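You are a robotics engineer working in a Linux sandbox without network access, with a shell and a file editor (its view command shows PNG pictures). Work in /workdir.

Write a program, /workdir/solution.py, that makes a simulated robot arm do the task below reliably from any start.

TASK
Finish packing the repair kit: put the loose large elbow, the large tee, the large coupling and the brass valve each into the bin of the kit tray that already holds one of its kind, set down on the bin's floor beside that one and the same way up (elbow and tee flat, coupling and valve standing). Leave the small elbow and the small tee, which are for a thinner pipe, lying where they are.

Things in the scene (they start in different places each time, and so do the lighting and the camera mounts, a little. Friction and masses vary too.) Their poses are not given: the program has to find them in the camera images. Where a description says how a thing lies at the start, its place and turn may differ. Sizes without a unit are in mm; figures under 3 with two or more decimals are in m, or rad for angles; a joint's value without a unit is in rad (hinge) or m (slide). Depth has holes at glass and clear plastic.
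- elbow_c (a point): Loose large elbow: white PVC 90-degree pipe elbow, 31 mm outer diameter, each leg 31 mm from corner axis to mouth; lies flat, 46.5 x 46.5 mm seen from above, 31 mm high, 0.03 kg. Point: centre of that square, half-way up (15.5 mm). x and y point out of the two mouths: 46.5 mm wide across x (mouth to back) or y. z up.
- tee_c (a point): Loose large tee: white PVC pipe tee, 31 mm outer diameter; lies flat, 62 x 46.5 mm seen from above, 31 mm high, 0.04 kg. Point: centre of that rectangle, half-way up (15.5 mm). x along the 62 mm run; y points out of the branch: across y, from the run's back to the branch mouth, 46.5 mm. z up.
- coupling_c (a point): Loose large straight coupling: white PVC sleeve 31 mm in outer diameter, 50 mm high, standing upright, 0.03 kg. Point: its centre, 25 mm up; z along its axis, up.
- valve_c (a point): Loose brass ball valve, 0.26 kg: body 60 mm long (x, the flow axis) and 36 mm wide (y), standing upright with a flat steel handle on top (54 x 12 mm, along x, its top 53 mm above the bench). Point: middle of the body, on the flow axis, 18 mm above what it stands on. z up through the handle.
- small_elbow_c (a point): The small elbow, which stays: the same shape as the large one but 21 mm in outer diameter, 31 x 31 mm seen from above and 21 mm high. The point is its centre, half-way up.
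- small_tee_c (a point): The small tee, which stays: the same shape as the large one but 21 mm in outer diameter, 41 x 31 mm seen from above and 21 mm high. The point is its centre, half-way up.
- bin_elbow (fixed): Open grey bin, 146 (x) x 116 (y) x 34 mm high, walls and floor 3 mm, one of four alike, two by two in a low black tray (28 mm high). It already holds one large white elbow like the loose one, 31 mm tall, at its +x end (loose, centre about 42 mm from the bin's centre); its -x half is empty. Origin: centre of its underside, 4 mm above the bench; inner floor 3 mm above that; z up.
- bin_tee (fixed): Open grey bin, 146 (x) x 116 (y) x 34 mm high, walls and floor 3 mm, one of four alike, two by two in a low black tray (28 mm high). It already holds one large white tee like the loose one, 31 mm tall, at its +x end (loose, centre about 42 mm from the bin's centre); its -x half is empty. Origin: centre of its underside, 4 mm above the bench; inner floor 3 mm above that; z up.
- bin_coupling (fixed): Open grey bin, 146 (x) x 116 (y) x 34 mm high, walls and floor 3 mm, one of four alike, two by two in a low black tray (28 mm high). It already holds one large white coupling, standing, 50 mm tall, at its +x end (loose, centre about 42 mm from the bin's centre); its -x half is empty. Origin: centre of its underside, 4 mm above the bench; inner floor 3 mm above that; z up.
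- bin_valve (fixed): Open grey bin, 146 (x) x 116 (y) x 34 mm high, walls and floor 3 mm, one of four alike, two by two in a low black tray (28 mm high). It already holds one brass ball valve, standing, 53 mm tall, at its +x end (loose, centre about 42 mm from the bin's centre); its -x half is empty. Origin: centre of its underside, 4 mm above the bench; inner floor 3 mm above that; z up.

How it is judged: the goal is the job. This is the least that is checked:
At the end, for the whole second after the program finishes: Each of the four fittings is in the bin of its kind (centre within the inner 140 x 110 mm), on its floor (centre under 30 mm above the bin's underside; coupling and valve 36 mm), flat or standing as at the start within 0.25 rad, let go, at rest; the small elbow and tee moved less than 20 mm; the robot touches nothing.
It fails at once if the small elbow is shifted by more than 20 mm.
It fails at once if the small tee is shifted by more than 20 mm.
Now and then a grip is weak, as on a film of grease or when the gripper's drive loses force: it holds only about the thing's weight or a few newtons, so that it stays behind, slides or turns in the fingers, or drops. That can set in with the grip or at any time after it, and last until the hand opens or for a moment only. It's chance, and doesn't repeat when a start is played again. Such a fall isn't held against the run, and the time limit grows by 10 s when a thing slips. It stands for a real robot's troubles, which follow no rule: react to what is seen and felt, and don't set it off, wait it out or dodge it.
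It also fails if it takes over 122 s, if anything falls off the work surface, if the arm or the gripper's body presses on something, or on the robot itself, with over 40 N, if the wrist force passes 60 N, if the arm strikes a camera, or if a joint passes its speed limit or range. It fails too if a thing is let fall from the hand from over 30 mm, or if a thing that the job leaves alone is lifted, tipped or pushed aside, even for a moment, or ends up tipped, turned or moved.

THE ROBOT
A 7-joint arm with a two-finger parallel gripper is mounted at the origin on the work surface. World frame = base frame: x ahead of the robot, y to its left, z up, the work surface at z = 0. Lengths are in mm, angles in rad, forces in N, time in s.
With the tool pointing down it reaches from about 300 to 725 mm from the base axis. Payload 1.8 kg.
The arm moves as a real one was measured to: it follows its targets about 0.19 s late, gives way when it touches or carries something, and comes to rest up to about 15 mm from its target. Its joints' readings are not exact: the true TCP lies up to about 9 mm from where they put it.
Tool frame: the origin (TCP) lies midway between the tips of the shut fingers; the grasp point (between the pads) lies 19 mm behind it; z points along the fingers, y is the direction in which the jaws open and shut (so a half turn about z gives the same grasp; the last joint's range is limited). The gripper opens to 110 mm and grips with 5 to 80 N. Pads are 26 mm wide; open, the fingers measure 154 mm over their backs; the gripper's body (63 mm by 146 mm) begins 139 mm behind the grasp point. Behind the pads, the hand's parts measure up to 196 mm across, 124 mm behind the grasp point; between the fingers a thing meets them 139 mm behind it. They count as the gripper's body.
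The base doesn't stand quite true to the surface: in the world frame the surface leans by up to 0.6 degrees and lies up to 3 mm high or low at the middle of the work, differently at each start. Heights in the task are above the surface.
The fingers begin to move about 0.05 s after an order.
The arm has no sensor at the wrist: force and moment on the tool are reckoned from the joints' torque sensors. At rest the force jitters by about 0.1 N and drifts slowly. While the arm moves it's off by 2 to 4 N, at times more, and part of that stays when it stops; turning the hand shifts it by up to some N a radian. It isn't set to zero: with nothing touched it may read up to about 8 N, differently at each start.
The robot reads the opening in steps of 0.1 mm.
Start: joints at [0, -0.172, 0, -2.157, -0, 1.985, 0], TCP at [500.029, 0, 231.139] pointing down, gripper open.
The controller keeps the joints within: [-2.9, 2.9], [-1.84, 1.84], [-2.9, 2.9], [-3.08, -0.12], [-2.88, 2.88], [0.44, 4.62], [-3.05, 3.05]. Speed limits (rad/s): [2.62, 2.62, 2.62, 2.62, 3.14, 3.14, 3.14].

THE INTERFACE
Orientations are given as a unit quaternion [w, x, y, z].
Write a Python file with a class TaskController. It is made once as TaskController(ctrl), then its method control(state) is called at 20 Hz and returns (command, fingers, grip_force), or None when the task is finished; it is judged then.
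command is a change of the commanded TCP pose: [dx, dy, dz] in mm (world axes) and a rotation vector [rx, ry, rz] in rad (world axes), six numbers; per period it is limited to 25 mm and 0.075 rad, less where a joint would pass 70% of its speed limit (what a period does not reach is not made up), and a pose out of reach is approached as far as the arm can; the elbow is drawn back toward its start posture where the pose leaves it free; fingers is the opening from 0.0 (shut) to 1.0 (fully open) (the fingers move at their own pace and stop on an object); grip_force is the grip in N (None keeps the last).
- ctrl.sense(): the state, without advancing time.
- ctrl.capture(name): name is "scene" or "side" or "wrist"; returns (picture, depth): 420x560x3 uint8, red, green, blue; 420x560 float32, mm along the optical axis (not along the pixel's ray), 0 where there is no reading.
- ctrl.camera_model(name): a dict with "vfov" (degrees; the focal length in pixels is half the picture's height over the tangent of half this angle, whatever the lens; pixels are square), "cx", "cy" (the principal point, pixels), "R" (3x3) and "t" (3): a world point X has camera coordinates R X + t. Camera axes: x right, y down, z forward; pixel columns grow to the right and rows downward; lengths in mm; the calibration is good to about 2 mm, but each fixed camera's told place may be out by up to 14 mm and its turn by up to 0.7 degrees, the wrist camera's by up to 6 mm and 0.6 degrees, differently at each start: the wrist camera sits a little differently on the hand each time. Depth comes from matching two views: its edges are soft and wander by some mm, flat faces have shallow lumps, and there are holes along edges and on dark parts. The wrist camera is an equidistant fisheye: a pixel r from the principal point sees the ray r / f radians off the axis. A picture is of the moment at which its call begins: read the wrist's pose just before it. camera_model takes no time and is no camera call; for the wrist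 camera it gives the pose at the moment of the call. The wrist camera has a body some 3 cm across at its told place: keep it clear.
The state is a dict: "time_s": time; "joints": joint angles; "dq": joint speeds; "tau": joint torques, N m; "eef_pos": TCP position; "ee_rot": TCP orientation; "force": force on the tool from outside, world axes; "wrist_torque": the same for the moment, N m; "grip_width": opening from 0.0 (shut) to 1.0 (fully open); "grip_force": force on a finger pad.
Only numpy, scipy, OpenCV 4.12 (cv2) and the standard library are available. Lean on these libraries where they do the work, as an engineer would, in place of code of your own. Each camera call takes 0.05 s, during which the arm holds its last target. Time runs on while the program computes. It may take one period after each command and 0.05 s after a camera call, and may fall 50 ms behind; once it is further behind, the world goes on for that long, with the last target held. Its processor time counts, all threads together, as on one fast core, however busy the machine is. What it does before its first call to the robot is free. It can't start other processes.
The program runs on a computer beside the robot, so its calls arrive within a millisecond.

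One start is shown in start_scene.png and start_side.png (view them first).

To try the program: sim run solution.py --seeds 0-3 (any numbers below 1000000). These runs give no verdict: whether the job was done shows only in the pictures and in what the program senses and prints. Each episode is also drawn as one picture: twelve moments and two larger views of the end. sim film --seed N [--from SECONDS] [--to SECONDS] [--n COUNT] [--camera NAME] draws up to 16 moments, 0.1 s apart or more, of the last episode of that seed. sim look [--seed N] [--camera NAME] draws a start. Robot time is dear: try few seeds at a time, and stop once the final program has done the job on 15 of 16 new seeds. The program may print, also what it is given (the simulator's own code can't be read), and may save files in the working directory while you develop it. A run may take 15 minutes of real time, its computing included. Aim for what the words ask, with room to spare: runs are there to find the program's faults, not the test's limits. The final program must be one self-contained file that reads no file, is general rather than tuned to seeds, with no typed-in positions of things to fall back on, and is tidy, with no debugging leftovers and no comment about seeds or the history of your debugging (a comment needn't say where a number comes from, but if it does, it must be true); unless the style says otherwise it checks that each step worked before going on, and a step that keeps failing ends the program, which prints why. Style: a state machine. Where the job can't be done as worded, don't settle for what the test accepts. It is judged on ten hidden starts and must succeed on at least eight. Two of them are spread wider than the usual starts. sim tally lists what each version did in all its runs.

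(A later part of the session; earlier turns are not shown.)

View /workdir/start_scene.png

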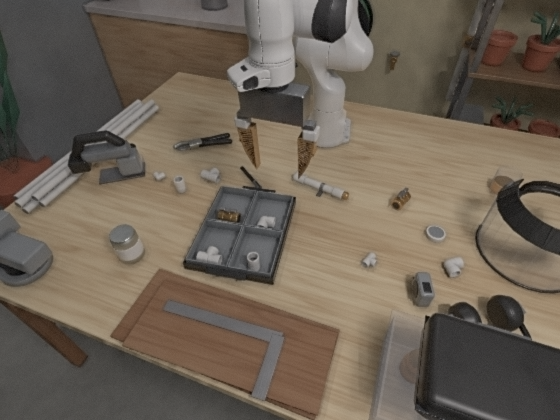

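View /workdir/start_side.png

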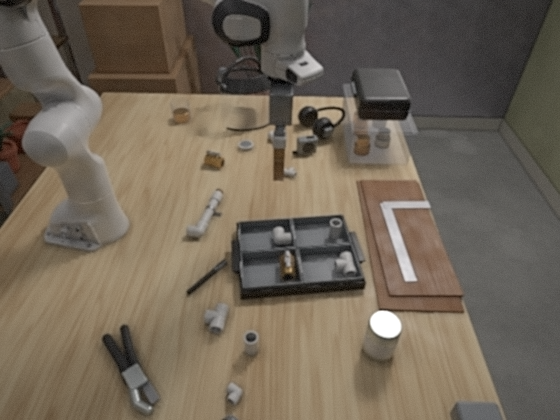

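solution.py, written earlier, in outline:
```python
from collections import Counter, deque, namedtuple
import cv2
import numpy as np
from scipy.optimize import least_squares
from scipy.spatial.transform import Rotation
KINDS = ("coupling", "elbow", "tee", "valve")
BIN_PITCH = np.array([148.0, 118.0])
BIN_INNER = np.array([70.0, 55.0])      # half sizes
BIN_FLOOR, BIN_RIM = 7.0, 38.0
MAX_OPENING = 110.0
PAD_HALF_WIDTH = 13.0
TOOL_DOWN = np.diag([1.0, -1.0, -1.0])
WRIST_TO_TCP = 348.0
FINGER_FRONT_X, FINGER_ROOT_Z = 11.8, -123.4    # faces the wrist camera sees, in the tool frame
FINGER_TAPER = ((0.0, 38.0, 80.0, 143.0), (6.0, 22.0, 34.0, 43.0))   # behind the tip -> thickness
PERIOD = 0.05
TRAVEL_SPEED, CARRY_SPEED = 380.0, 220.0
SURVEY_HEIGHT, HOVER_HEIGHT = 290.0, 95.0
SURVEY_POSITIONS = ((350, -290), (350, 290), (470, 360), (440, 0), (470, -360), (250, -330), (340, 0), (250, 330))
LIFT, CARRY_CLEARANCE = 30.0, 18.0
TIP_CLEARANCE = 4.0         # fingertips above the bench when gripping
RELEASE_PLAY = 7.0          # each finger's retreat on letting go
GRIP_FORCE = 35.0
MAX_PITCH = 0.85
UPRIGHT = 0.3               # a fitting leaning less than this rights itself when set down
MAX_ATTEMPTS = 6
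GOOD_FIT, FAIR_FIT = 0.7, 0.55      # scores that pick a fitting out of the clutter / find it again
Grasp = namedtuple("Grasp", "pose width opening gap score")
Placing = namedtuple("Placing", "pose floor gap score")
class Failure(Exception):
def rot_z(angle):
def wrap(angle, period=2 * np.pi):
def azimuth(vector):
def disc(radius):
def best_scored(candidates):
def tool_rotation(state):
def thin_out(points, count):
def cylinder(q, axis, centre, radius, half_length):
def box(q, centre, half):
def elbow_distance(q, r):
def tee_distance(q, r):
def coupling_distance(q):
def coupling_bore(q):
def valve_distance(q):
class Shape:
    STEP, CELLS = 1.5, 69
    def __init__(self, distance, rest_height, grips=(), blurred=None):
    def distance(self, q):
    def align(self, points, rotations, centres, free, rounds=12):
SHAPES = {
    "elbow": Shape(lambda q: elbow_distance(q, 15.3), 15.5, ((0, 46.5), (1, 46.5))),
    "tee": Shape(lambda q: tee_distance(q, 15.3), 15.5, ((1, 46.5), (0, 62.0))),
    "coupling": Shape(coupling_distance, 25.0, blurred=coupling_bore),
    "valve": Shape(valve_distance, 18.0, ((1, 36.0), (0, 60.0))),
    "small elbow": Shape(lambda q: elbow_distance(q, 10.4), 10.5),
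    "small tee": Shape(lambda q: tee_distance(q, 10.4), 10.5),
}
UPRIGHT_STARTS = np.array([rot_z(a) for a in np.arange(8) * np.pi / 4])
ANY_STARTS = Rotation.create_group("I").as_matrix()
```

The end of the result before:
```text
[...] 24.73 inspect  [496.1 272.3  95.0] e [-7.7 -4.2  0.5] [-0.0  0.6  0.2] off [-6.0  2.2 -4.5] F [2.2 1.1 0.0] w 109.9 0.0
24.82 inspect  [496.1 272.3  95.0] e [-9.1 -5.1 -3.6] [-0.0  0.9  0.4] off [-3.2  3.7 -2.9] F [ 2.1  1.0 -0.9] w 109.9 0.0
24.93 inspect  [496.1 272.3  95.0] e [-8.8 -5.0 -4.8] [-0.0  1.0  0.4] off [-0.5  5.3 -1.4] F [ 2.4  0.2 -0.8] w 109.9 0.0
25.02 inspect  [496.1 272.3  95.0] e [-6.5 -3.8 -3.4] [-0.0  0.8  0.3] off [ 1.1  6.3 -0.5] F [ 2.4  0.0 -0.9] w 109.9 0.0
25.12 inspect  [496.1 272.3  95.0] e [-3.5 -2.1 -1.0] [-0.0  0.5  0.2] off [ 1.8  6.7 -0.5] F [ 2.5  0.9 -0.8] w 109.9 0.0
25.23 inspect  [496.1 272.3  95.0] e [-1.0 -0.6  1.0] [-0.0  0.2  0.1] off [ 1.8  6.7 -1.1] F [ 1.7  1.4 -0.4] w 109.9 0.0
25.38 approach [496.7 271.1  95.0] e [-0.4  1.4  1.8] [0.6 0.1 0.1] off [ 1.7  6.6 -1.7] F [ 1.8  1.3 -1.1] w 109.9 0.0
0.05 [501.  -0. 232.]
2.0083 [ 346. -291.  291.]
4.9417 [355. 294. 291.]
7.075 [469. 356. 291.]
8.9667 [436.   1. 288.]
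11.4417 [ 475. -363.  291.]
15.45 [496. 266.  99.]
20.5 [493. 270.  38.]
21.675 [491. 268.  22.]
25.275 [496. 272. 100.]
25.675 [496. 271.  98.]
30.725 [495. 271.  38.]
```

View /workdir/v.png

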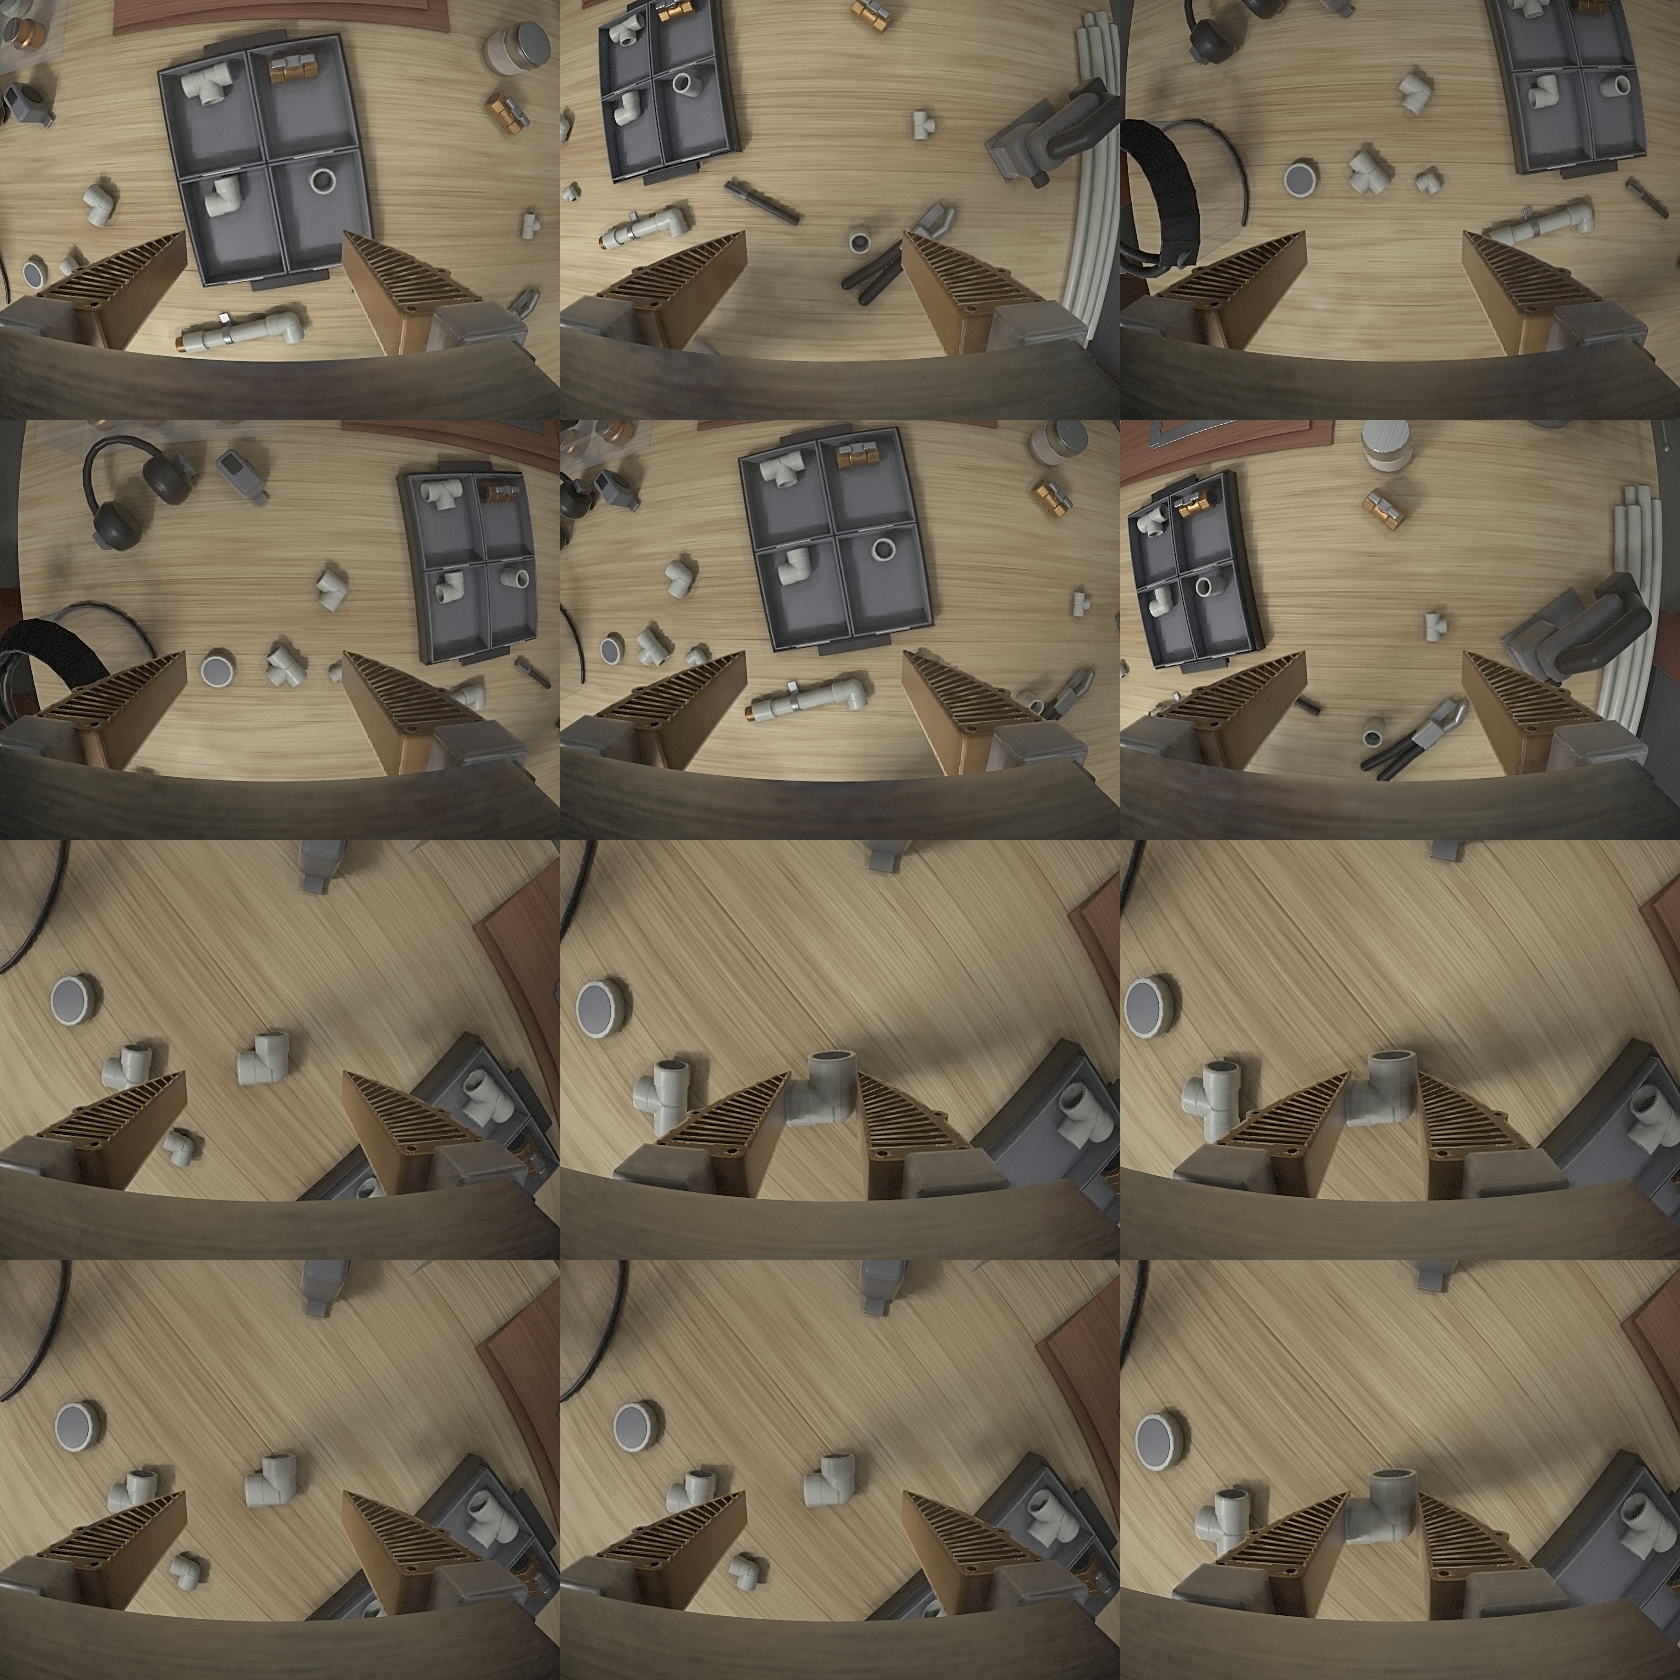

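```bash
cd /workdir; cat > idn.py <<'E'
import pickle,sys,numpy as np
from scipy.spatial.transform import Rotation as Rot
np.set_printoptions(precision=4,suppress=True,linewidth=200)
a=[0,0,0,82.5,-82.5,0,88];d=[333,0,316,0,384,0,0];al=np.array([0,-1,1,1,-1,1,1])*np.pi/2
def fk(q):
    T=np.eye(4);O=[];Z=[]
    for i in range(7):
        c,s,ca,sa=np.cos(q[i]),np.sin(q[i]),np.cos(al[i]),np.sin(al[i])
        T=T@np.array([[c,-s,0,a[i]],[s*ca,c*ca,-sa,-sa*d[i]],[s*sa,c*sa,ca,ca*d[i]],[0,0,0,1]]);O.append(T[:3,3]);Z.append(T[:3,2])
    p=T[:3,3]+348.3*T[:3,2]; Z=np.array(Z)
    return p,T[:3,:3],np.vstack([np.cross(Z,p-np.array(O)).T,Z.T])
if __name__=='__main__':
    L=pickle.load(open(f'data/r{sys.argv[1]}.pkl','rb'))['log']
    t=np.array([l['st']['time_s'] for l in L]);Q=np.array([l['st']['joints'] for l in L]);DQ=np.array([l['st']['dq'] for l in L])
    print('fk err',np.abs([fk(l['st']['joints'])[0]-l['st']['eef_pos'] for l in L]).max(0))
    C=np.array([np.append(l['pose'],0)+l['off'] for l in L]);M=np.array([l['meas'] for l in L])
    V=np.gradient(Q,t,axis=0);A_=np.gradient(V,t,axis=0)
    free=np.array([l['meas'][2]-l['bench']>10 for l in L])
    for delay in (0.0,0.025,0.05,0.075,0.1,0.125,.15):
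        Cd=np.stack([np.interp(t-delay,t,C[:,k]) for k in range(6)],1)
        A=[];B=[]
        for i in np.where(free)[0]:
            if np.abs(V[i,[1,3,5]]).min()<0.01: continue
            J=fk(Q[i])[2].copy(); e=np.r_[Cd[i,:3]-M[i,:3],(Rot.from_euler('ZYX',Cd[i,3:])*Rot.from_euler('ZYX',M[i,3:]).inv()).as_rotvec()]
            W=np.array([1,1,1,300,300,300.]); J*=W[:,None]
            A.append(np.hstack([J*np.tanh(V[i]/0.005),J*V[i],J*A_[i],J]));B.append(e*W)
        A=np.vstack(A);B=np.concatenate(B); c=np.linalg.solve(A.T@A+np.eye(28)*1e3,A.T@B); print(delay,(A@c-B).std(),len(B)//6);print(c.reshape(4,7))
    print(Q[::150])
E
python3 idn.py 92147
cat > rp.py <<'E'
import pickle,sys,time
from solution import *
np.set_printoptions(precision=2,suppress=True,linewidth=160)
class Fake:
    def sense(s): return s.s['st']
    def camera_model(s,n): return s.s['m']
    def capture(s,n): return s.s['im'],s.s['d']
def load(fn):
    S=[s for s in pickle.load(open(f'data/{fn}.pkl','rb'))['shots'] if s['name']=='wrist']
    c=Fake(); c.s=S[0]; T=TaskController(c); T.camera.calibrate(); return S,c,T
def show(hm,fn='v.png'):
    im=cv2.applyColorMap(np.clip(hm.heights*255/70,0,255).astype(np.uint8),cv2.COLORMAP_TURBO)[::-1,::-1]
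    cv2.imwrite(fn,cv2.resize(im[80:420,100:700],None,fx=3,fy=3,interpolation=cv2.INTER_NEAREST))
E
cat > t3.py <<'E'
from rp import *
S,c,T=load('r92147')
for s in S[1:8]:
    c.s=s; v=T.look(); T.tray=T.tray or v.find_tray()
    for P in v.blobs(False,np.array([287,-328]),30): print(len(P),np.ptp(P,axis=0),v.fit('coupling',P)[2:])
    k=(np.linalg.norm(v.points[...,:2]-(287,-328),axis=-1)<22)&(v.points[...,2]>11); print(k.sum(),(k&v.firm).sum())
show(T.map.with_walls(T.tray))
E
python3 t3.py
```

View /workdir/v.png

```text
fk err [0. 0. 0.]
0.0 4.178397257992414 333
[[ 0.0032  0.0004  0.0045 -0.0009  0.021   0.0099  0.013 ]
 [ 0.2264  0.2414  0.1885  0.2529  0.1487  0.2654  0.2199]
 [ 0.0108  0.0336  0.0265  0.0284  0.0044  0.0238  0.0173]
 [ 0.0015 -0.0129  0.0006 -0.0192  0.001   0.0049 -0.0012]]
0.025 3.7256173165972317 333
[[ 0.0036  0.0004  0.0045 -0.0007  0.0202  0.0101  0.0132]
 [ 0.2016  0.2278  0.1661  0.2363  0.1331  0.2485  0.1966]
 [ 0.0082  0.0296  0.0225  0.0245  0.0025  0.0205  0.0136]
 [ 0.0009 -0.0123  0.0011 -0.0181  0.0008  0.0045 -0.001 ]]
0.05 3.3134399717271497 333
[[ 0.0039  0.0004  0.0045 -0.0005  0.0193  0.0102  0.0135]
 [ 0.1769  0.2141  0.1437  0.2197  0.1175  0.2317  0.1734]
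 [ 0.0056  0.0257  0.0184  0.0206  0.0006  0.0172  0.0099]
 [ 0.0003 -0.0116  0.0016 -0.0169  0.0006  0.004  -0.0008]]
0.075 3.0189157425701922 333
[[ 0.0042  0.0004  0.0044 -0.0003  0.0184  0.0103  0.0136]
 [ 0.1518  0.1973  0.1212  0.2005  0.101   0.2119  0.1498]
 [ 0.0034  0.0218  0.0153  0.0169 -0.001   0.014   0.0069]
 [-0.0001 -0.0111  0.0019 -0.0158  0.0005  0.0036 -0.0007]]
0.1 2.7683531935861656 333
[[ 0.0044  0.0004  0.0043 -0.0001  0.0175  0.0104  0.0137]
 [ 0.1268  0.1806  0.0987  0.1814  0.0845  0.192   0.1262]
 [ 0.0013  0.0179  0.0121  0.0131 -0.0026  0.0107  0.0038]
 [-0.0006 -0.0106  0.0023 -0.0148  0.0004  0.0031 -0.0006]]
0.125 2.6156407190656896 333
[[ 0.0045  0.0003  0.0042 -0.      0.0166  0.0105  0.0137]
 [ 0.1017  0.1609  0.076   0.1599  0.0669  0.1695  0.1024]
 [-0.0003  0.0143  0.0098  0.0099 -0.0039  0.0078  0.0016]
 [-0.0009 -0.0102  0.0025 -0.014   0.0003  0.0028 -0.0005]]
0.15 2.4979297195836945 333
[[ 0.0047  0.0003  0.004   0.0001  0.0157  0.0106  0.0136]
 [ 0.0766  0.1413  0.0533  0.1384  0.0493  0.147   0.0785]
 [-0.0018  0.0108  0.0076  0.0066 -0.0052  0.0049 -0.0006]
 [-0.0012 -0.0098  0.0027 -0.0131  0.0003  0.0024 -0.0004]]
[[ 0.     -0.1717  0.     -2.1556  0.      1.9853 -0.    ]
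 [ 0.3638 -0.2144 -0.0003 -2.0373 -0.009   1.8095  0.3765]
 [ 0.3326  0.1841  0.1713 -2.1646 -0.051   2.3376 -0.38  ]
 [ 0.4727  0.3102  0.0264 -2.1733 -0.012   2.4914 -0.4027]
 [ 0.4951  0.2719  0.0035 -2.1699  0.0008  2.4228 -0.3637]
 [ 0.501   0.3272 -0.0037 -2.1557 -0.0022  2.4815 -0.2812]
 [ 0.4974  0.2779 -0.0014 -2.1216  0.0015  2.3877 -0.285 ]
 [ 0.4971  0.2504 -0.0008 -2.1289  0.0015  2.3902 -0.268 ]
 [ 0.498   0.3022 -0.0021 -2.1376  0.0011  2.4337 -0.269 ]
 [ 0.4953  0.3419 -0.0046 -2.1324  0.0008  2.4729 -0.2799]]
0 0
80 [21.47 29.4  11.9 ] (array([ 292.07, -328.11,   25.  ]), np.float64(0.21322561687107988))
42 [ 5.18 13.31 11.16] (array([ 271.46, -328.36,   25.  ]), np.float64(0.694))
495 285
0 0
0 0
278 185
188 [31.43 27.09 34.81] (array([ 284.29, -326.06,   25.  ]), np.float64(0.9508725982231082))
450 311
0 0
```

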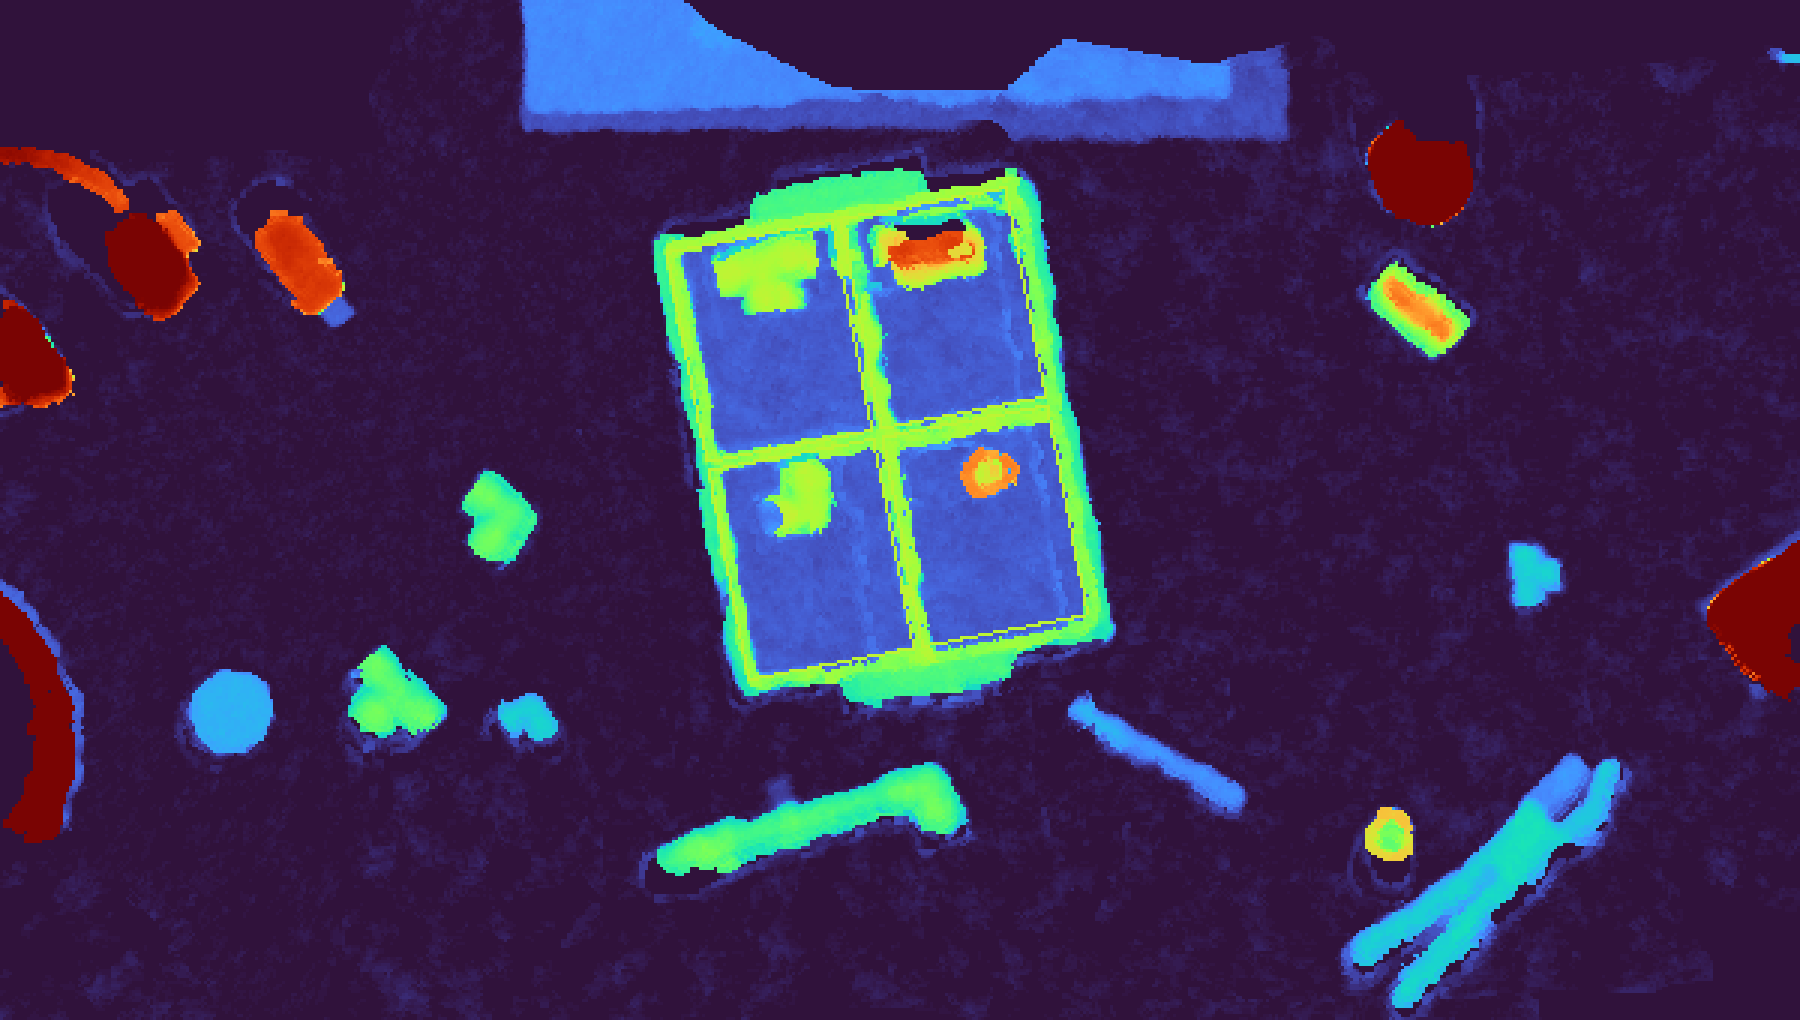

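```bash
cd /workdir; cat > idn2.py <<'E'
from idn import *
import cv2
from scipy.optimize import least_squares
def qR(q): return Rot.from_quat([q[1],q[2],q[3],q[0]])
def recon(t,Q,P,R):
    QC=[]
    for i in range(len(t)):
        q=np.array([np.interp(t[i]+0.22,t,Q[:,k]) for k in range(7)])
        for _ in range(3):
            p,r,J=fk(q); q=q+np.linalg.pinv(J*np.array([1,1,1,300,300,300.])[:,None])@np.r_[P[i]-p,300*(R[i]*Rot.from_matrix(r).inv()).as_rotvec()]
        QC.append(q)
    return np.array(QC)
sets=[]
L=pickle.load(open('data/r92147.pkl','rb'))['log'][:700]
t=np.array([l['st']['time_s'] for l in L]);Q=np.array([l['st']['joints'] for l in L])
C=np.array([np.append(l['pose'],0)+l['off'] for l in L])
sets.append((t,Q,recon(t,Q,C[:,:3],Rot.from_euler('ZYX',C[:,3:])*Rot.from_rotvec([np.pi,0,0]))))
for f in ('c0','c2'):
    L=pickle.load(open(f'data/{f}.pkl','rb'))['log'][:-1]
    t=np.array([l[0]['time_s'] for l in L]);Q=np.array([l[0]['joints'] for l in L]); p=L[0][0]['eef_pos'].copy(); r=qR(L[0][0]['ee_rot']);P=[];R=[]
    for l in L: p=p+l[2][0][:3]; r=Rot.from_rotvec(l[2][0][3:])*r; P.append(p);R.append(r)
    sets.append((t,Q,recon(t,Q,np.array(P),R)))
pickle.dump(sets,open('data/sets.pkl','wb'))
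im=np.full((7*200,1800,3),255,np.uint8)
t,Q,QC=sets[0]
for k in range(7):
    e=np.interp(t-0.19,t,QC[:,k])-Q[:,k]; v=np.gradient(Q[:,k],t)
    im[k*200+100]=180; im[k*200+60]=220;im[k*200+140]=220
    cv2.polylines(im,[np.c_[t*50,k*200+100-e*4000].astype(np.int32)],False,(0,0,255)); cv2.polylines(im,[np.c_[t*50,k*200+100-np.tanh(v*5)*90].astype(np.int32)],False,(255,0,0))
cv2.imwrite('v.png',im)
E
python3 idn2.py
```

View /workdir/v.png

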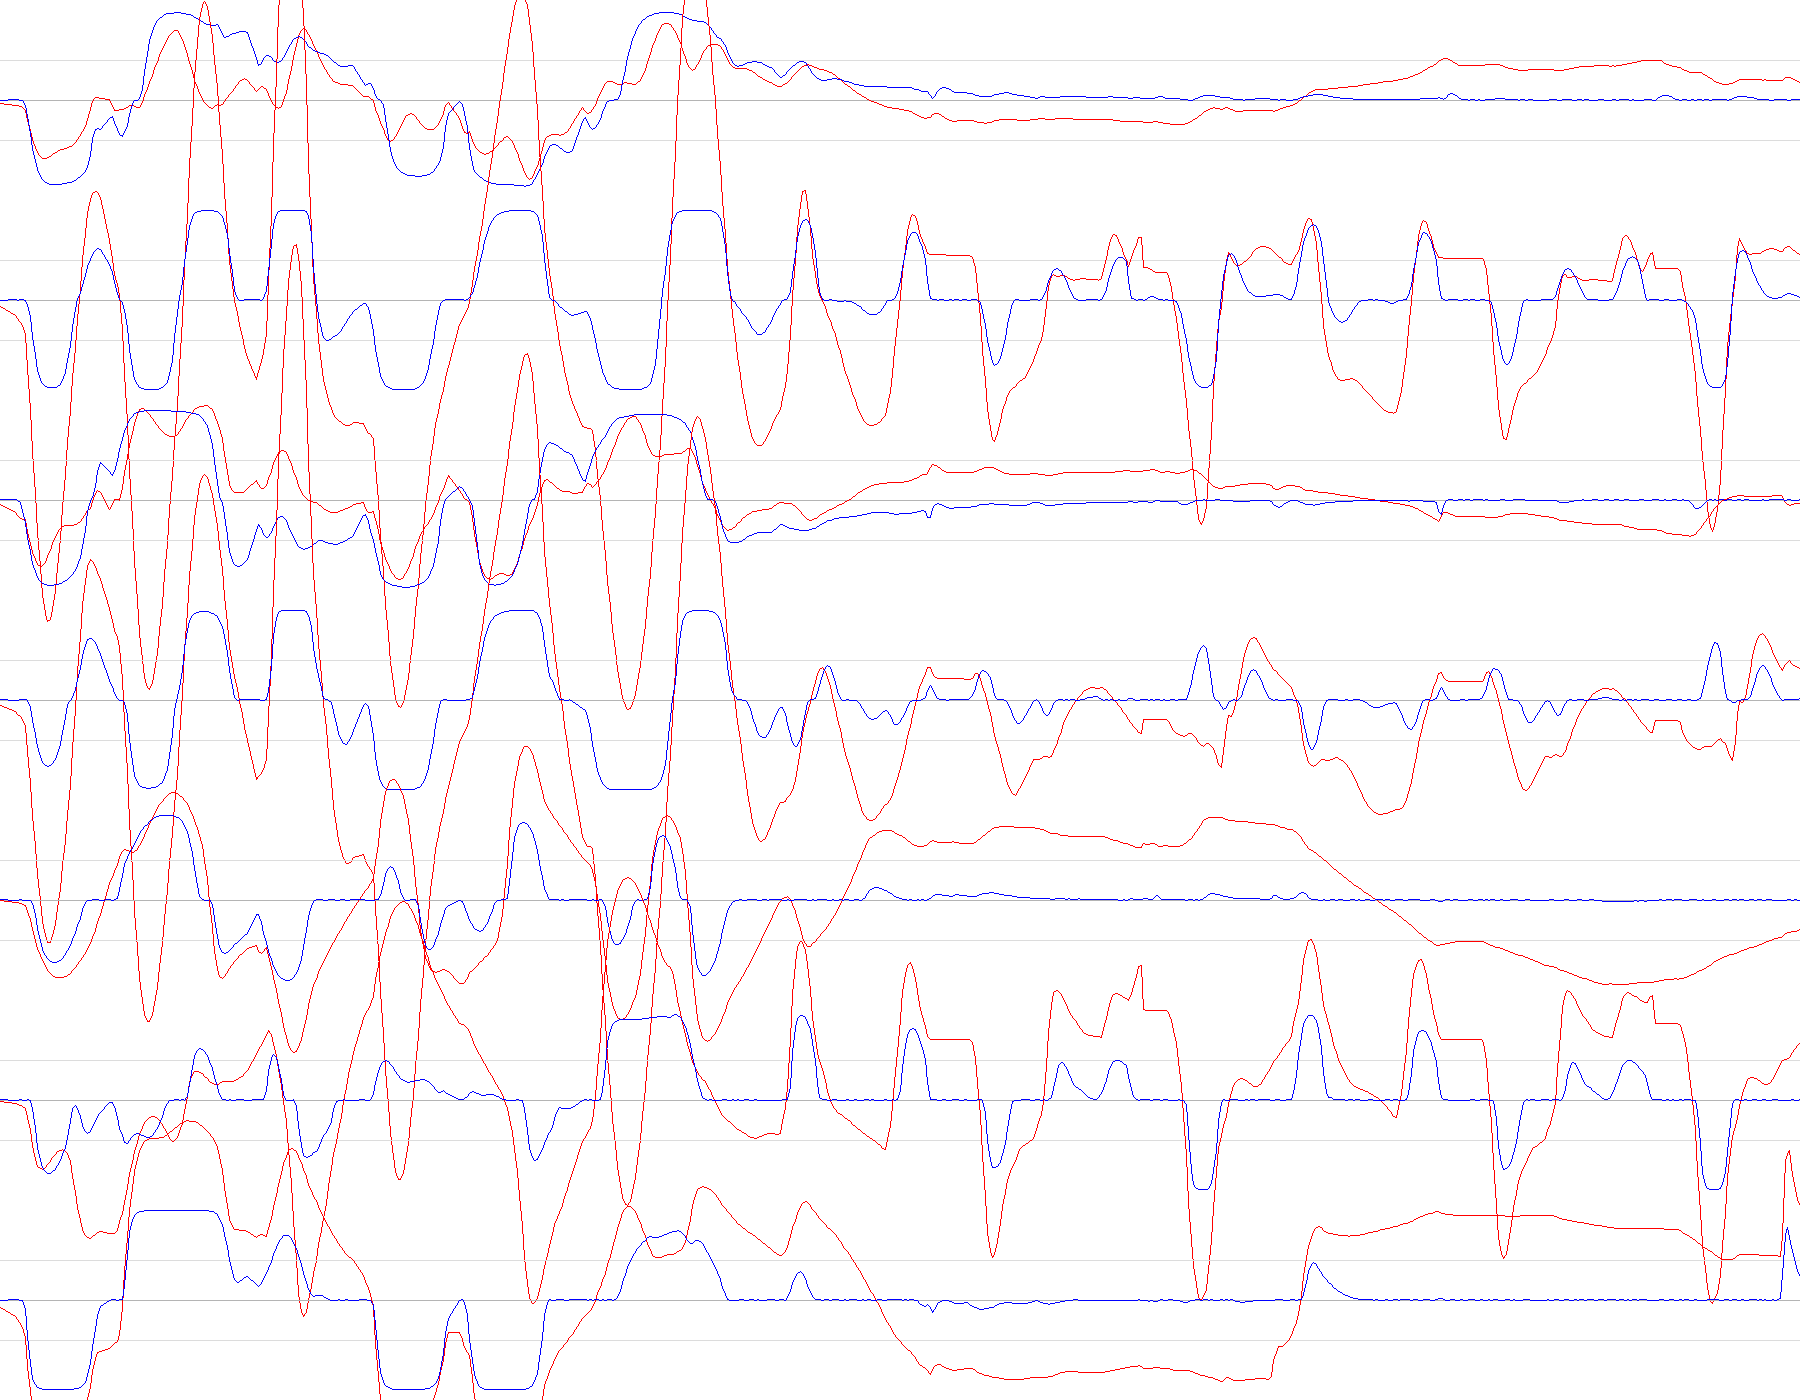

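```bash
cd /workdir; cat > idn3.py <<'E'
import pickle,numpy as np
np.set_printoptions(precision=4,suppress=True,linewidth=200)
sets=pickle.load(open('data/sets.pkl','rb')); dt=0.0125
def cost(P,only=None): # P: (n,7,5) delay,tau,m,c,bias
    tot=0;cnt=0
    for t,Q,QC in sets:
        if len(t)>400: t,Q,QC=t[:365],Q[:365],QC[:365]
        T=np.arange(t[0],t[-1],dt); 
        U=np.stack([np.interp(T,np.c_[t,t+0.0499].ravel(),np.c_[np.r_[QC[0,k],QC[:-1,k]],QC[:,k]].ravel()) for k in range(7)],1); Y=np.stack([np.interp(T,t,Q[:,k]) for k in range(7)],1)
        q=np.tile(Q[0],(len(P),1)); v=q*0; dl,tau,m,c,b=np.moveaxis(P,-1,0); n0=(dl/dt).astype(int); fr=dl/dt-n0; J=np.arange(7)
        for i in range(len(T)):
            u=U[np.maximum(i-n0,0),J]*(1-fr)+U[np.maximum(i-n0-1,0),J]*fr
            f=m*v/dt+(u+b-q); v=np.sign(f)*np.maximum(abs(f)-c,0)/(m/dt+tau+dt); q=q+v*dt
            tot=tot+(q-Y[min(i+1,len(T)-1)])**2;cnt+=1
    return np.sqrt(tot/cnt)
rng=np.random.default_rng(0); mu=np.tile([.06,.13,.005,.008,0],(7,1)); sd=np.tile([.03,.04,.005,.005,.003],(7,1))
for it in range(35):
    P=mu+sd*rng.normal(size=(200,7,5)); P[...,:4]=abs(P[...,:4]); C=cost(P); o=C.argsort(0)[:30]
    E=np.stack([P[o[:,k],k] for k in range(7)],1); sd=0.6*sd+0.4*np.sqrt(((E-mu)**2).mean(0)); mu=E.mean(0)
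print(mu,C.min(0)); np.save('data/model.npy',mu)
E
python3 idn3.py
```

```text
[[ 0.0561  0.1055  0.0074  0.0007  0.0005]
 [ 0.1061  0.155   0.0052  0.0093  0.0131]
 [ 0.0427  0.1216  0.0068  0.     -0.0009]
 [ 0.0768  0.1674  0.0057  0.016   0.0073]
 [ 0.0315  0.135   0.0016  0.016  -0.0006]
 [ 0.1074  0.0728  0.0045  0.0189 -0.0003]
 [ 0.0538  0.1189  0.0029  0.0162 -0.0014]] [0.0029 0.0073 0.0046 0.0085 0.0043 0.0092 0.0069]
```

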